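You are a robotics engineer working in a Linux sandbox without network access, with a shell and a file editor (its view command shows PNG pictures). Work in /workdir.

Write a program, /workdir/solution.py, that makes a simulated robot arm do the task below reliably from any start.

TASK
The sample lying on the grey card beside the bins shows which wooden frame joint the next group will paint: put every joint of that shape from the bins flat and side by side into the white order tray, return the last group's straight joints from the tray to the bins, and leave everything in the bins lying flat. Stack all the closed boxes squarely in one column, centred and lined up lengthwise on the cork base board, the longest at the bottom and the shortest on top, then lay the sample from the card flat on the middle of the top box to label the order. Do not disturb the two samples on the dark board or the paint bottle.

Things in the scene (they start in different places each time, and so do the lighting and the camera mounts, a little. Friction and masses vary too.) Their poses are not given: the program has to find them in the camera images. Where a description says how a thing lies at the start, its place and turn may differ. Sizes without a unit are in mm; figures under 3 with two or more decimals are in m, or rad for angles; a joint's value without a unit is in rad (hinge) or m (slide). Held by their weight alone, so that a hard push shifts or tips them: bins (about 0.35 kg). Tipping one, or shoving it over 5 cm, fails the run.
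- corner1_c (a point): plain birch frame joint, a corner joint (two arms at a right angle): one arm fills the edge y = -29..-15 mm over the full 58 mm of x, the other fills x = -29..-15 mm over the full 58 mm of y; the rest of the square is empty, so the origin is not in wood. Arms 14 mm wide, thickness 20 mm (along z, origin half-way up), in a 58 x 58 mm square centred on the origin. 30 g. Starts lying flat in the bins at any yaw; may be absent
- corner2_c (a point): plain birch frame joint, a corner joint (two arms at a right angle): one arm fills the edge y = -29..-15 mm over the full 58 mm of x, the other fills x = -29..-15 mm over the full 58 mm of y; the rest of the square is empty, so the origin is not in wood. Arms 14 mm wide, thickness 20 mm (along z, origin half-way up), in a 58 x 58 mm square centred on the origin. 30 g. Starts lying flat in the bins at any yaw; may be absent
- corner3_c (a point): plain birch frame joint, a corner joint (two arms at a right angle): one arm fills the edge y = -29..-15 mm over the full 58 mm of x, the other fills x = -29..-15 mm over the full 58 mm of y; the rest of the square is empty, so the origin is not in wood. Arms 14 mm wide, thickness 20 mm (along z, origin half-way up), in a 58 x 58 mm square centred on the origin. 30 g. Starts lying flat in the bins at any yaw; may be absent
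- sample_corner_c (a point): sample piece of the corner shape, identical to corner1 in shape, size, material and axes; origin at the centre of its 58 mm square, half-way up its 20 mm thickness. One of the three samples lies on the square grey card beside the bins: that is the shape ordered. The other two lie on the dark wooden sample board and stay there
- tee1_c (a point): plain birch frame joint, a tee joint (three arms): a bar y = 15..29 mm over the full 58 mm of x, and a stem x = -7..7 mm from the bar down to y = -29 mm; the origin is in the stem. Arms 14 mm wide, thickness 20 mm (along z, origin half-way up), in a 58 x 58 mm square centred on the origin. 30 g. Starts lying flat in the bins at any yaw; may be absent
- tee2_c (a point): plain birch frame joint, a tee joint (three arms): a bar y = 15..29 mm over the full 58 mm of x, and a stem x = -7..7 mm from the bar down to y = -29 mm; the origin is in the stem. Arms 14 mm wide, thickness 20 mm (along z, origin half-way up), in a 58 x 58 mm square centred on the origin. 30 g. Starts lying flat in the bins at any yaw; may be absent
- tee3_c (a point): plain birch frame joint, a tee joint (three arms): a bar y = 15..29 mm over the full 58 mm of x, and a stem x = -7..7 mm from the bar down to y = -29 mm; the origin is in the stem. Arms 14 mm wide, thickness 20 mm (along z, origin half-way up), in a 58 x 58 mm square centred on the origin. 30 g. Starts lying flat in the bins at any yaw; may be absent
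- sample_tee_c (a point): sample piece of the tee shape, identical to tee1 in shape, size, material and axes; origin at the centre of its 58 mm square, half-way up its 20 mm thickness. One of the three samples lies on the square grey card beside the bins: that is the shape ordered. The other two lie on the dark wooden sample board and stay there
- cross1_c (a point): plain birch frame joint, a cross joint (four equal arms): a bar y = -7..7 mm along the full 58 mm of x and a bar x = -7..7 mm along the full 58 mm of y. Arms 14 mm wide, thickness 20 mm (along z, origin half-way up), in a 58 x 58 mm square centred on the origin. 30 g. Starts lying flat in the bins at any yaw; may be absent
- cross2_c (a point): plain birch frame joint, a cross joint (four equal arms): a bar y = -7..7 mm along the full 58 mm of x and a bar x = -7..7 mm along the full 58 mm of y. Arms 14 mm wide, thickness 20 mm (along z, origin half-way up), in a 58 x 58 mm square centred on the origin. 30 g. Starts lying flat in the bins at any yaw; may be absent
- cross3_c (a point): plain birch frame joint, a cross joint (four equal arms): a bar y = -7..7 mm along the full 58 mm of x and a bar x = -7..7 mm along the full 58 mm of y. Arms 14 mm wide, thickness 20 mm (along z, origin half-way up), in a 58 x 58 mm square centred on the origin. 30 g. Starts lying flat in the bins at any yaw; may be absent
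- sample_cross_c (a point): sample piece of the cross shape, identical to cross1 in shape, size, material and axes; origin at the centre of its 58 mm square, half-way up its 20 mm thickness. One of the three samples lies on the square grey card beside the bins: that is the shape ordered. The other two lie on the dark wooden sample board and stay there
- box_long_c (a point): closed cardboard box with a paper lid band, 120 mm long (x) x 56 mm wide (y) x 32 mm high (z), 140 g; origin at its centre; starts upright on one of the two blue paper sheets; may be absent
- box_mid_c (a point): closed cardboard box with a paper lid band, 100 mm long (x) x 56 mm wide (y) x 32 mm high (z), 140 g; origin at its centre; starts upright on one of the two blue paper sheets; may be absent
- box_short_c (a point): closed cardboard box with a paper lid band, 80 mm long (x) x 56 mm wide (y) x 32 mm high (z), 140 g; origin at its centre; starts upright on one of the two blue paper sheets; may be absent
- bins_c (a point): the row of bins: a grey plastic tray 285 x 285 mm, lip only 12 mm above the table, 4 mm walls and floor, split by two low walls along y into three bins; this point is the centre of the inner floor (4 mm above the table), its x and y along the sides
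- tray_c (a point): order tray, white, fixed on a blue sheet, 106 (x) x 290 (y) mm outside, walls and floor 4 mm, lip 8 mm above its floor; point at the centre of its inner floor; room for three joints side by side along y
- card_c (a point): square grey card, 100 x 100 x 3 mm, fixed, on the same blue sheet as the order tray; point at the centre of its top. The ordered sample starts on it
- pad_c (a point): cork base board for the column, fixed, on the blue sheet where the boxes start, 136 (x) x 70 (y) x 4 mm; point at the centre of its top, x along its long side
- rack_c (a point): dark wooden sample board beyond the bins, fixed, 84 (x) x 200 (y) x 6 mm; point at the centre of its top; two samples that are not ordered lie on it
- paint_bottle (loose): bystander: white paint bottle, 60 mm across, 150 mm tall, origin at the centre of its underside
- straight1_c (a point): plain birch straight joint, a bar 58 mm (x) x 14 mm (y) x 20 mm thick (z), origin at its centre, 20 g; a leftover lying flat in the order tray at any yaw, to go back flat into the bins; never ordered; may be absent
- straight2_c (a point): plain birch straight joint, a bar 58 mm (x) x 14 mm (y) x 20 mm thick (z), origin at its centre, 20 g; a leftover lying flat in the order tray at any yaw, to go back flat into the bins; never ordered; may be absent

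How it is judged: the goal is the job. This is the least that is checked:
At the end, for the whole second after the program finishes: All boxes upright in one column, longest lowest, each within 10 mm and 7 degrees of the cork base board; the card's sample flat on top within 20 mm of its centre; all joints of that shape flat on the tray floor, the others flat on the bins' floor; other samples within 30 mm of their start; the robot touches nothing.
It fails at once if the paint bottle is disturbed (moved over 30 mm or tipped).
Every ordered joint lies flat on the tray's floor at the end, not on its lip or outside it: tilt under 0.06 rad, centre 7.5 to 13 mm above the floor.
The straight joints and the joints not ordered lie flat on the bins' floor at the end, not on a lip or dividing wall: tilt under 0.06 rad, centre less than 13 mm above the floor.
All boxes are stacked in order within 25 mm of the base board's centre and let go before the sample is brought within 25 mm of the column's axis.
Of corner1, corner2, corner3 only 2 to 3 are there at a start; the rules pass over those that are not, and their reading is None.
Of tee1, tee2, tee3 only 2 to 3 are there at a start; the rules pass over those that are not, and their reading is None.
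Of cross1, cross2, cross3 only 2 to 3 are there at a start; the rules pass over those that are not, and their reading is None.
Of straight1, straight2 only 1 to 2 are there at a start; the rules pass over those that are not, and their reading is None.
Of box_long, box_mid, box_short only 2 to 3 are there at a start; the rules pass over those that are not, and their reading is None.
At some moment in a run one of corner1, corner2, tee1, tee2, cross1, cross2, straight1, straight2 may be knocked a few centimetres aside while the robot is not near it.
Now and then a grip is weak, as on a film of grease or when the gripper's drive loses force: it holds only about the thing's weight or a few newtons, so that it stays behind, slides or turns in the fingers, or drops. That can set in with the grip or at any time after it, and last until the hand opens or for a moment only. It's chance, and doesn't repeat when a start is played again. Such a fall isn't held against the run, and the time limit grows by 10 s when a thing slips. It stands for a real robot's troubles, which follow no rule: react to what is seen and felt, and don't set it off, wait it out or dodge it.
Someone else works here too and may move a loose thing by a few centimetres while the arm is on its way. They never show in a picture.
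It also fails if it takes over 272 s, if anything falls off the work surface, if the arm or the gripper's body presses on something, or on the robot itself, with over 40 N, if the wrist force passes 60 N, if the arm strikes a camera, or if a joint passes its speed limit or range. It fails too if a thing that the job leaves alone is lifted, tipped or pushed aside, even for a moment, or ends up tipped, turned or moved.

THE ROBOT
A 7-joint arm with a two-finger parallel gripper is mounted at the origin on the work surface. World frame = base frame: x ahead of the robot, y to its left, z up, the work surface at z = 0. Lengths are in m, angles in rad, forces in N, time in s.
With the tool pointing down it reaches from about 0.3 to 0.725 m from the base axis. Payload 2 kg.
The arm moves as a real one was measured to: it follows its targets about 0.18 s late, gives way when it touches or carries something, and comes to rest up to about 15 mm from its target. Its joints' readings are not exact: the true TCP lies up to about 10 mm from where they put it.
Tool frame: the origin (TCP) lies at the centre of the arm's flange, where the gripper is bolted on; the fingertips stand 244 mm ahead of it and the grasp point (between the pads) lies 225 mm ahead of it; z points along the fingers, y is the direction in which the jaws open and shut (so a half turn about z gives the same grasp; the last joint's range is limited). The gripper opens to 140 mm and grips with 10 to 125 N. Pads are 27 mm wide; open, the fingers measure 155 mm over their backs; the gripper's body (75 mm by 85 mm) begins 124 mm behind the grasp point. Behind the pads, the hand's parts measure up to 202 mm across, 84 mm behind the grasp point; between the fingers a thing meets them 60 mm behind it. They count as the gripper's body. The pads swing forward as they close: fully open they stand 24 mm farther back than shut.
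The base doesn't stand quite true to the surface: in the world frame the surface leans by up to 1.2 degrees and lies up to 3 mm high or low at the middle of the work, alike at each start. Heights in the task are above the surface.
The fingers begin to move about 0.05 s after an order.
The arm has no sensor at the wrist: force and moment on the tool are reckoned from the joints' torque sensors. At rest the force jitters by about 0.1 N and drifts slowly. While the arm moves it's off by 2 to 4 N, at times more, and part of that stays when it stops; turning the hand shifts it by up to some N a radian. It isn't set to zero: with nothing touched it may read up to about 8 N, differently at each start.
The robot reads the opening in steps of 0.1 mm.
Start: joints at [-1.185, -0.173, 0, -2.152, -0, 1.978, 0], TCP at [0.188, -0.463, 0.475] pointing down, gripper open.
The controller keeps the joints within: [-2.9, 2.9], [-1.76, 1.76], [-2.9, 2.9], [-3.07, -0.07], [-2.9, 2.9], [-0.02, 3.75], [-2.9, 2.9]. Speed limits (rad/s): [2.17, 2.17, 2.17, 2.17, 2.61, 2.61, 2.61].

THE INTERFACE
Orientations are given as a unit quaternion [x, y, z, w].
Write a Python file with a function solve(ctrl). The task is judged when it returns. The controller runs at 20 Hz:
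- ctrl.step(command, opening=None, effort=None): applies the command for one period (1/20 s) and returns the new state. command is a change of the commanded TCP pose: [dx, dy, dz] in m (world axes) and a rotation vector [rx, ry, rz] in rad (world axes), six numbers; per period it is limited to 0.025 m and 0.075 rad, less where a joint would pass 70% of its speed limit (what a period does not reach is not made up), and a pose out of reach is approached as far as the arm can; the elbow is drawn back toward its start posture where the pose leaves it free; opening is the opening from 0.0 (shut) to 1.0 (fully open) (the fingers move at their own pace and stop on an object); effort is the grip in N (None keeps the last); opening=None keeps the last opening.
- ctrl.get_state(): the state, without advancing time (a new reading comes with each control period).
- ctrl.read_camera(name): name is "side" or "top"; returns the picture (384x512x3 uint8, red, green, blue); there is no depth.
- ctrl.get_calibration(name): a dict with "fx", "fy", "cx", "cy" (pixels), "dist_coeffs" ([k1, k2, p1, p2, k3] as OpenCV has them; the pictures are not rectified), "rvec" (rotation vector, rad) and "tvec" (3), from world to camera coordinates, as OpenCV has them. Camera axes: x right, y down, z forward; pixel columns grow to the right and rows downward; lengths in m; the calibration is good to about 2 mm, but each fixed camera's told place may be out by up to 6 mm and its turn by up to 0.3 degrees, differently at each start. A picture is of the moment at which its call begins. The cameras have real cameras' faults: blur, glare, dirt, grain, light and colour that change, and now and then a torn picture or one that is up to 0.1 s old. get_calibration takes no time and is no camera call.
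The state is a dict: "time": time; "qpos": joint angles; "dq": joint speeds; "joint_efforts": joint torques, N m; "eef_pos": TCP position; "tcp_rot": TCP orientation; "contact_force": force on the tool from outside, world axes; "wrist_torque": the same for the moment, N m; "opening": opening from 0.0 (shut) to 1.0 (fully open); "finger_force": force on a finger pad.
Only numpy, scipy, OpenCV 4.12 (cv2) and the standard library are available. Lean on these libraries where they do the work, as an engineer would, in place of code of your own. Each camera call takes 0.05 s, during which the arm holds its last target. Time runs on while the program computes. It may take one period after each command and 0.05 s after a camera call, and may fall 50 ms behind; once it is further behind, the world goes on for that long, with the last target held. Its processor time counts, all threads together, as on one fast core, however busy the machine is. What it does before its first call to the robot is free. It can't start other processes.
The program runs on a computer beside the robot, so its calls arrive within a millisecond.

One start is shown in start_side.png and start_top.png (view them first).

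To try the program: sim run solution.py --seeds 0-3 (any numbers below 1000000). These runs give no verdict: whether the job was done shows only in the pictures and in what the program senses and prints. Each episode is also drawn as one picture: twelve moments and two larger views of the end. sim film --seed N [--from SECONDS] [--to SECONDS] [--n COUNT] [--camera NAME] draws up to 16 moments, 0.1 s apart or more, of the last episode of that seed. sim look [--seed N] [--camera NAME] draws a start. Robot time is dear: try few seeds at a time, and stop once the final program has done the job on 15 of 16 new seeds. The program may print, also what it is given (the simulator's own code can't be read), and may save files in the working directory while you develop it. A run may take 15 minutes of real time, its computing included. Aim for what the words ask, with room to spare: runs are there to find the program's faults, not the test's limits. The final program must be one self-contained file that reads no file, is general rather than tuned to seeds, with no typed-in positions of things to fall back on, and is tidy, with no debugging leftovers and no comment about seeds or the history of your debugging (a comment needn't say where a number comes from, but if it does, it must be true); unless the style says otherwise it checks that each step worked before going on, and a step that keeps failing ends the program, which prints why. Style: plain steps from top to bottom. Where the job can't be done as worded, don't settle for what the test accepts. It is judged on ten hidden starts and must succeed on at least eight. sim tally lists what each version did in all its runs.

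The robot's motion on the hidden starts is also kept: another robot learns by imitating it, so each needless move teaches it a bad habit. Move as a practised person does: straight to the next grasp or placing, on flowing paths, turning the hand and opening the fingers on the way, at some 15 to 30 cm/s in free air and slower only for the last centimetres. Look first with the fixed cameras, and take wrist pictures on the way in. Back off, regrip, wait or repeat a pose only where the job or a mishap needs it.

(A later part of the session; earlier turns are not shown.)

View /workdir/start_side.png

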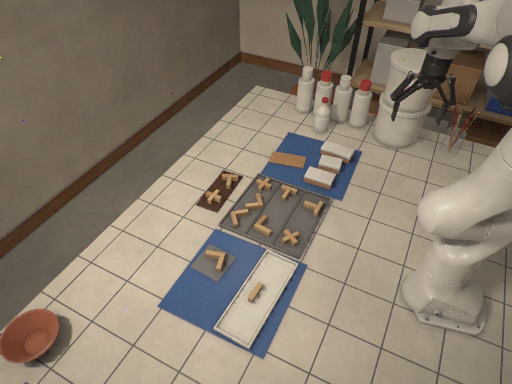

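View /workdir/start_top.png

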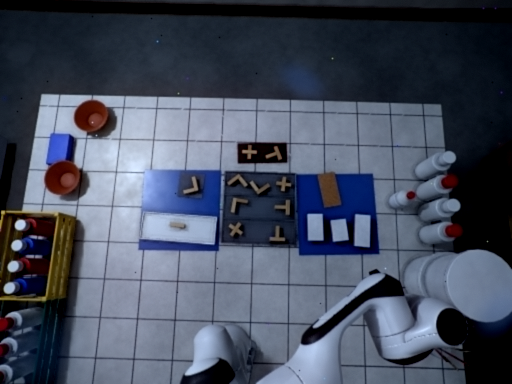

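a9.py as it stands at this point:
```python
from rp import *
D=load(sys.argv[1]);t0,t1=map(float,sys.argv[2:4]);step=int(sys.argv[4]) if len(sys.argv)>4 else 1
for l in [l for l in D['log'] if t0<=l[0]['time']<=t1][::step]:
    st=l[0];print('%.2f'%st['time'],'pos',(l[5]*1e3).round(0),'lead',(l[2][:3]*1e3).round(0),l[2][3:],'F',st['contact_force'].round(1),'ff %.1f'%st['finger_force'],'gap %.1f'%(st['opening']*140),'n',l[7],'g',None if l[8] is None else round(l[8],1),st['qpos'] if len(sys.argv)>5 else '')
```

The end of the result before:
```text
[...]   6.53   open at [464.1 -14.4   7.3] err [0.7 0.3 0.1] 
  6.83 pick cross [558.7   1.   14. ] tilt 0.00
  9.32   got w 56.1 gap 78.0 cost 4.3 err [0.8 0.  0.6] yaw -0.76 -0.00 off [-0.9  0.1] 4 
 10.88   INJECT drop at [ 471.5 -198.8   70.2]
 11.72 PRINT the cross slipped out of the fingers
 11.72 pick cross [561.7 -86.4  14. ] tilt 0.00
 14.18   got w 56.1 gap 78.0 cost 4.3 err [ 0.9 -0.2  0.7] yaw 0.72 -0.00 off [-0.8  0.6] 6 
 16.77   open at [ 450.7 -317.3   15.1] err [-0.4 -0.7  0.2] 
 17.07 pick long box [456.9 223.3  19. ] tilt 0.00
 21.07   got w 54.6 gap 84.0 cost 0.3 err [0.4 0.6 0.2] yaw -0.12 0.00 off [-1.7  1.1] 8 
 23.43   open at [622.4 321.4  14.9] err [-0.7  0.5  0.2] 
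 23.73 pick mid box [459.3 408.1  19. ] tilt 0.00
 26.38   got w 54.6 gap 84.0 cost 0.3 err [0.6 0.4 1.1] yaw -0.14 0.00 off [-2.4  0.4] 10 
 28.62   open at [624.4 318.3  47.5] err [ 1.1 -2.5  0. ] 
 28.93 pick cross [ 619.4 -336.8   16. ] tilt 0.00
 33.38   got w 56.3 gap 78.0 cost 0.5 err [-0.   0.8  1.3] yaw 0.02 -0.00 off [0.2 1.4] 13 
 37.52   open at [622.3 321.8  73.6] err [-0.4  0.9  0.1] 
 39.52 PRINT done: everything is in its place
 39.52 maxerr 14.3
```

```bash
cd /workdir && export OPENBLAS_NUM_THREADS=1 && for a in "s12 8.6 9.5" "s12 22.6 23.6" "s13 3.8 4.7" "s13 43.5 44.5" "s11 53.4 54.3" "s10 21.9 22.8"; do echo $a; python3 a9.py $a 2 | cut -c1-140; done; python3 a9.py s11 46 55 6 q | cut -c1-200
```

View /workdir/pics/film_57_12.png

```text
s12 8.6 9.5
8.62 pos [404. 292.  11.] lead [403. 292.  11.] [-0.59  0.  ] F [1.3 4.1 0.5] ff 20.2 gap 12.9 n 0 g 5.5 
8.72 pos [404. 292.  11.] lead [403. 292.  11.] [-0.59  0.  ] F [0.2 2.9 4. ] ff 31.4 gap 12.3 n 0 g 5.5 
8.82 pos [404. 292.  11.] lead [403. 292.  28.] [-0.59  0.  ] F [0.6 3.4 2.9] ff 31.3 gap 12.3 n 4 g None 
8.92 pos [404. 292.  11.] lead [403. 292.  45.] [-0.59  0.  ] F [ 0.8  4.  -0.6] ff 2.4 gap 13.9 n 4 g None 
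9.02 pos [404. 292.  11.] lead [408. 284.  56.] [-0.56  0.  ] F [ 1.7  3.7 -0.5] ff 1.7 gap 13.9 n 3 g None 
9.12 pos [403. 291.  14.] lead [420. 262.  58.] [-0.5  0. ] F [ 1.6  3.2 -2. ] ff 1.6 gap 13.9 n 3 g None 
9.27 pos [403. 290.  26.] lead [438. 230.  60.] [-0.41  0.  ] F [ 1.1  4.1 -0.4] ff 0.0 gap 4.4 n 3 g None 
9.42 pos [409. 283.  44.] lead [438. 230.  60.] [-0.41  0.  ] F [ 0.9  4.6 -1.6] ff 0.0 gap 0.0 n 0 g None 
s12 22.6 23.6
22.60 pos [398. 294.  11.] lead [398. 294.  11.] [-0.58  0.  ] F [ 1.8  3.8 -0.3] ff 20.1 gap 12.9 n 0 g 4.7 
22.70 pos [398. 294.  11.] lead [398. 294.  11.] [-0.58  0.  ] F [0.3 2.9 3. ] ff 30.9 gap 12.3 n 0 g 4.7 
22.80 pos [398. 294.  11.] lead [398. 294.  28.] [-0.58  0.  ] F [0.5 3.4 1.1] ff 30.8 gap 12.3 n 6 g None 
22.90 pos [398. 294.  11.] lead [398. 294.  45.] [-0.58  0.  ] F [ 0.8  3.4 -1.5] ff 2.1 gap 13.9 n 6 g None 
23.00 pos [398. 294.  11.] lead [403. 287.  58.] [-0.56  0.  ] F [ 1.2  3.3 -1.4] ff 1.2 gap 13.9 n 5 g None 
23.10 pos [397. 293.  14.] lead [415. 265.  62.] [-0.5  0. ] F [-0.2  3.2 -2.3] ff 1.1 gap 13.9 n 5 g None 
23.25 pos [398. 292.  27.] lead [433. 233.  69.] [-0.41  0.  ] F [ 1.5  3.7 -0.1] ff 0.0 gap 4.5 n 5 g None 
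23.40 pos [405. 287.  46.] lead [433. 233.  69.] [-0.41  0.  ] F [ 0.6  4.5 -0.7] ff 0.0 gap 0.0 n 0 g None 
23.50 pos [410. 277.  58.] lead [433. 233.  69.] [-0.41  0.  ] F [0.7 3.4 0.5] ff 0.0 gap 0.0 n 0 g None 
23.60 pos [420. 259.  67.] lead [433. 233.  69.] [-0.41  0.  ] F [ 1.3  2.8 -0.5] ff 0.0 gap 0.0 n 0 g None 
s13 3.8 4.7
3.83 pos [ 419. -376.   11.] lead [ 419. -376.   11.] [-2.1  0. ] F [1.1 8.1 5.1] ff 31.2 gap 12.3 n 0 g 8.0 
3.92 pos [ 419. -376.   11.] lead [ 419. -376.   20.] [-2.1  0. ] F [0.6 8.2 4.8] ff 31.2 gap 12.3 n 4 g None 
4.03 pos [ 419. -376.   11.] lead [ 419. -376.   37.] [-2.1  0. ] F [0.9 7.9 1.9] ff 4.0 gap 13.8 n 4 g None 
4.12 pos [ 419. -376.   11.] lead [ 419. -376.   54.] [-2.1  0. ] F [0.3 7.2 1.4] ff 1.3 gap 13.9 n 4 g None 
4.22 pos [ 418. -376.   12.] lead [ 420. -355.   57.] [-2.07  0.  ] F [0.8 8.5 1.9] ff 1.2 gap 13.9 n 3 g None 
4.33 pos [ 418. -376.   17.] lead [ 421. -330.   58.] [-2.03  0.  ] F [1.4 6.9 0.8] ff 1.0 gap 13.9 n 3 g None 
4.42 pos [ 418. -374.   27.] lead [ 422. -305.   59.] [-2.  0.] F [0.5 6.5 1.3] ff 0.0 gap 3.3 n 3 g None 
4.58 pos [ 421. -367.   47.] lead [ 422. -305.   59.] [-2.  0.] F [0.7 6.5 2.4] ff 0.0 gap 0.0 n 0 g None 
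4.67 pos [ 424. -357.   57.] lead [ 422. -305.   59.] [-2.  0.] F [0.5 7.  3.8] ff 0.0 gap 0.0 n 0 g None 
s13 43.5 44.5
43.54 pos [473. 371.  11.] lead [473. 370.  10.] [-0.03  0.  ] F [0.5 5.8 1.2] ff 31.1 gap 54.6 n 0 g 8.3 
43.64 pos [474. 371.  12.] lead [473. 370.  19.] [-0.03  0.  ] F [1.4 5.4 3.6] ff 31.3 gap 54.6 n 5 g None 
43.74 pos [474. 371.  11.] lead [473. 370.  36.] [-0.03  0.  ] F [1.9 5.3 0.5] ff 13.4 gap 55.4 n 5 g None 
43.84 pos [473. 371.  11.] lead [473. 370.  53.] [-0.03  0.  ] F [1.8 5.3 1.2] ff 3.7 gap 55.8 n 5 g None 
43.99 pos [473. 370.  14.] lead [492. 358.  74.] [-0.01  0.  ] F [ 0.1  4.5 -1. ] ff 3.2 gap 55.8 n 4 g None 
44.09 pos [472. 370.  20.] lead [510. 347.  86.] [0.01 0.  ] F [-1.4  3.6 -1.9] ff 2.5 gap 55.8 n 4 g None 
44.19 pos [474. 370.  33.] lead [529. 335.  99.] [0.03 0.  ] F [0.5 6.4 2.1] ff 0.0 gap 37.6 n 4 g None 
44.29 pos [479. 368.  51.] lead [529. 335.  99.] [0.03 0.  ] F [-0.4  5.2  1.1] ff 0.0 gap 1.3 n 0 g None 
44.39 pos [489. 362.  70.] lead [529. 335.  99.] [0.03 0.  ] F [0.1 4.2 2.3] ff 0.0 gap 0.0 n 0 g None 
44.49 pos [501. 352.  86.] lead [529. 335.  99.] [0.03 0.  ] F [-0.3  3.8  2.4] ff 0.0 gap 0.0 n 0 g None 
s11 53.4 54.3
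53.42 pos [534. 223.   4.] lead [531. 226.   4.] [-0.09 -0.  ] F [-2.2  1.8 -1. ] ff 31.3 gap 56.4 n 0 g 4.4 
53.52 pos [535. 223.   4.] lead [531. 226.  13.] [-0.09  0.  ] F [-2.5  1.3 -0.1] ff 30.9 gap 56.4 n 5 g None 
53.67 pos [535. 223.   4.] lead [531. 226.  38.] [-0.09  0.  ] F [-1.8  1.9 -0.8] ff 2.6 gap 57.9 n 5 g None 
53.77 pos [535. 223.   4.] lead [529. 228.  54.] [-0.09  0.  ] F [-1.5  2.4 -3.4] ff 2.3 gap 57.9 n 4 g None 
53.88 pos [534. 223.   7.] lead [512. 246.  57.] [-0.07  0.  ] F [-1.9  3.3 -2.7] ff 2.1 gap 57.9 n 3 g None 
53.98 pos [533. 222.  14.] lead [494. 264.  59.] [-0.05  0.  ] F [-0.5  1.8 -2.2] ff 0.8 gap 57.9 n 3 g None 
54.08 pos [532. 223.  27.] lead [485. 273.  60.] [-0.04  0.  ] F [-0.7  0.9 -2. ] ff 0.0 gap 22.4 n 0 g None 
54.17 pos [528. 229.  42.] lead [485. 273.  60.] [-0.04  0.  ] F [ 0.3  1.  -1.3] ff 0.0 gap 0.1 n 0 g None 
54.27 pos [522. 240.  56.] lead [485. 273.  60.] [-0.04  0.  ] F [ 0.7  2.4 -1.6] ff 0.0 gap 0.0 n 0 g None 
s10 21.9 22.8
21.91 pos [592.  75.  12.] lead [592.  75.  11.] [-0.96 -0.  ] F [0.8 4.1 6.1] ff 30.3 gap 56.1 n 0 g 8.8 
22.01 pos [592.  75.  12.] lead [592.  75.  20.] [-0.96  0.  ] F [0.3 3.9 6.9] ff 30.3 gap 56.1 n 4 g None 
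22.11 pos [592.  75.  12.] lead [592.  75.  37.] [-0.96  0.  ] F [1.  3.7 4. ] ff 14.7 gap 57.1 n 4 g None 
22.21 pos [592.  75.  12.] lead [592.  75.  54.] [-0.96  0.  ] F [1.  4.3 2.4] ff 0.9 gap 57.9 n 4 g None 
22.31 pos [591.  75.  13.] lead [585.  89.  60.] [-0.92  0.  ] F [-0.4  4.1  1.6] ff 0.6 gap 58.0 n 3 g None 
22.41 pos [590.  75.  18.] lead [575. 112.  61.] [-0.87  0.  ] F [1.1 3.  1.2] ff 0.1 gap 57.9 n 3 g None 
22.56 pos [589.  77.  34.] lead [569. 123.  62.] [-0.84  0.  ] F [1.4 3.1 1.5] ff 0.0 gap 12.8 n 0 g None 
22.66 pos [588.  82.  47.] lead [569. 123.  62.] [-0.84  0.  ] F [0.9 3.4 1.8] ff 0.0 gap 0.0 n 0 g None 
22.76 pos [585.  93.  59.] lead [569. 123.  62.] [-0.84  0.  ] F [0.8 3.8 4. ] ff 0.0 gap 0.0 n 0 g None 
46.02 pos [551.  70.   9.] lead [549.  71.   8.] [0.04 0.  ] F [ 0.3  1.7 -0.6] ff 30.3 gap 12.3 n 0 g 4.2 [ 0.11  0.29  0.02 -2.19 -0.03  2.49  0.12]
46.33 pos [551.  70.   8.] lead [549.  71.  17.] [0.04 0.  ] F [-0.6  1.5 -1.7] ff 0.0 gap 26.0 n 1 g None [ 0.11  0.29  0.02 -2.19 -0.03  2.49  0.12]
46.62 pos [550.  70.  10.] lead [571.  77.  55.] [0.1 0. ] F [-0.5  1.8 -1.9] ff 0.0 gap 26.0 n 3 g None [ 0.11  0.28  0.02 -2.19 -0.03  2.48  0.11]
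46.98 pos [563.  72.  43.] lead [654.  95.  63.] [0.33 0.  ] F [-1.4 -0.2 -2. ] ff 0.0 gap 35.9 n 2 g None [ 0.11  0.26  0.02 -2.11 -0.03  2.38  0.06]
47.27 pos [614.  85.  70.] lead [654.  95.  30.] [0.33 0.  ] F [-0.8  3.2  0.1] ff 0.0 gap 78.0 n 1 g 4.4 [ 0.11  0.37  0.03 -1.88 -0.03  2.27 -0.09]
47.62 pos [654.  95.  38.] lead [654.  95.  13.] [0.33 0.  ] F [-1.3  3.1 -2.1] ff 0.0 gap 78.0 n 1 g 4.4 [ 0.11  0.52  0.04 -1.75 -0.04  2.27 -0.17]
47.92 pos [655.  96.  20.] lead [654.  95.  11.] [ 0.33 -0.  ] F [-0.8  2.6 -0.9] ff 0.0 gap 78.0 n 0 g 4.4 [ 0.11  0.54  0.04 -1.75 -0.04  2.3  -0.17]
48.23 pos [655.  96.  13.] lead [654.  95.  11.] [ 0.33 -0.  ] F [-0.9  2.9 -1.3] ff 0.0 gap 72.8 n 0 g 4.4 [ 0.11  0.55  0.04 -1.75 -0.04  2.31 -0.17]
48.52 pos [656.  96.  11.] lead [654.  95.  20.] [0.33 0.  ] F [-0.5  3.4 -0.8] ff 31.1 gap 56.1 n 4 g None [ 0.11  0.55  0.04 -1.75 -0.04  2.31 -0.17]
48.83 pos [655.  96.  12.] lead [639. 104.  60.] [0.31 0.  ] F [-2.2  2.2 -1.6] ff 31.1 gap 56.1 n 3 g None [ 0.12  0.55  0.04 -1.75 -0.04  2.3  -0.17]
49.17 pos [651. 101.  49.] lead [565. 151.  64.] [0.19 0.  ] F [ 1.2  2.1 -0.9] ff 31.1 gap 56.1 n 3 g None [ 0.13  0.47  0.03 -1.76 -0.04  2.24 -0.14]
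49.48 pos [606. 134.  64.] lead [502. 191.  68.] [0.09 0.  ] F [-0.9  1.8 -2. ] ff 31.1 gap 56.1 n 3 g None [ 0.21  0.34  0.03 -1.94 -0.04  2.28  0.03]
49.77 pos [539. 177.  65.] lead [445. 228.  68.] [-0.  0.] F [-1.1  2.7 -3.3] ff 31.1 gap 56.1 n 2 g None [ 0.29  0.2   0.05 -2.14 -0.04  2.34  0.23]
50.08 pos [476. 214.  69.] lead [445. 228.  34.] [-0.  0.] F [-1.   1.5 -1.6] ff 31.1 gap 56.1 n 1 g None [ 0.36  0.09  0.09 -2.29 -0.04  2.38  0.42]
50.38 pos [446. 229.  51.] lead [445. 228.  19.] [-0.  0.] F [-1.   2.5 -1.8] ff 31.1 gap 56.1 n 1 g 4.0 [ 0.39  0.09  0.09 -2.36 -0.04  2.45  0.5 ]
50.67 pos [447. 225.  25.] lead [445. 228.  14.] [-0.  0.] F [-1.6  2.6 -1.8] ff 31.1 gap 56.1 n 0 g 4.0 [ 0.39  0.14  0.09 -2.37 -0.05  2.51  0.51]
50.98 pos [447. 226.  15.] lead [445. 228.  14.] [-0.  0.] F [-2.4  1.3  1.3] ff 31.4 gap 56.1 n 0 g 4.0 [ 0.39  0.16  0.08 -2.37 -0.05  2.53  0.51]
51.27 pos [448. 227.  14.] lead [445. 228.  14.] [-0.  0.] F [-1.6  1.9 -1.3] ff 0.0 gap 69.9 n 0 g 4.0 [ 0.4   0.16  0.08 -2.37 -0.05  2.53  0.51]
51.58 pos [448. 227.  14.] lead [447. 228.  55.] [-0.  0.] F [-2.4  1.7 -0.9] ff 0.0 gap 70.0 n 3 g None [ 0.4   0.16  0.08 -2.37 -0.05  2.53  0.51]
51.92 pos [451. 227.  35.] lead [531. 226.  62.] [-0.09  0.  ] F [-2.2  3.5 -2.7] ff 0.0 gap 70.0 n 2 g None [ 0.4   0.12  0.07 -2.34 -0.04  2.45  0.5 ]
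52.23 pos [495. 224.  67.] lead [531. 226.  26.] [-0.09  0.  ] F [0.3 1.6 1.6] ff 0.0 gap 78.0 n 2 g None [ 0.4   0.17  0.03 -2.18 -0.03  2.36  0.5 ]
52.58 pos [534. 222.  39.] lead [531. 226.   9.] [-0.09  0.  ] F [-0.6  1.9 -3.2] ff 0.0 gap 78.0 n 1 g 4.4 [ 0.4   0.31  0.01 -2.09 -0.03  2.39  0.51]
52.88 pos [534. 223.  14.] lead [531. 226.   4.] [-0.09 -0.  ] F [ 0.7  2.6 -1. ] ff 0.0 gap 78.0 n 0 g 4.4 [ 0.4   0.35  0.01 -2.09 -0.03  2.44  0.51]
53.17 pos [534. 223.   7.] lead [531. 226.   4.] [-0.09 -0.  ] F [ 0.3  1.9 -0.9] ff 0.0 gap 78.0 n 0 g 4.4 [ 0.4   0.36  0.   -2.1  -0.03  2.45  0.51]
53.48 pos [535. 223.   4.] lead [531. 226.   4.] [-0.09 -0.  ] F [-2.6  1.5 -0.2] ff 31.4 gap 56.4 n 0 g 4.4 [ 0.4   0.36  0.01 -2.1  -0.03  2.46  0.51]
53.83 pos [534. 223.   5.] lead [520. 237.  56.] [-0.08  0.  ] F [-0.8  2.7 -3.3] ff 2.2 gap 57.9 n 3 g None [ 0.4   0.35  0.01 -2.1  -0.03  2.45  0.51]
54.12 pos [530. 225.  35.] lead [485. 273.  60.] [-0.04  0.  ] F [ 0.1  0.8 -1.4] ff 0.0 gap 3.1 n 0 g None [ 0.41  0.28  0.01 -2.1  -0.03  2.38  0.52]
54.42 pos [505. 262.  65.] lead [485. 273.  60.] [-0.04  0.  ] F [-1.2  2.5 -1.4] ff 0.0 gap 0.0 n 0 g None [ 0.46  0.22  0.04 -2.12 -0.03  2.34  0.56]
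54.73 pos [485. 275.  61.] lead [485. 273.  86.] [-0.04  0.  ] F [-0.9  0.7 -1.4] ff 0.0 gap 0.0 n 1 g None [ 0.48  0.21  0.04 -2.15 -0.03  2.35  0.58]
```

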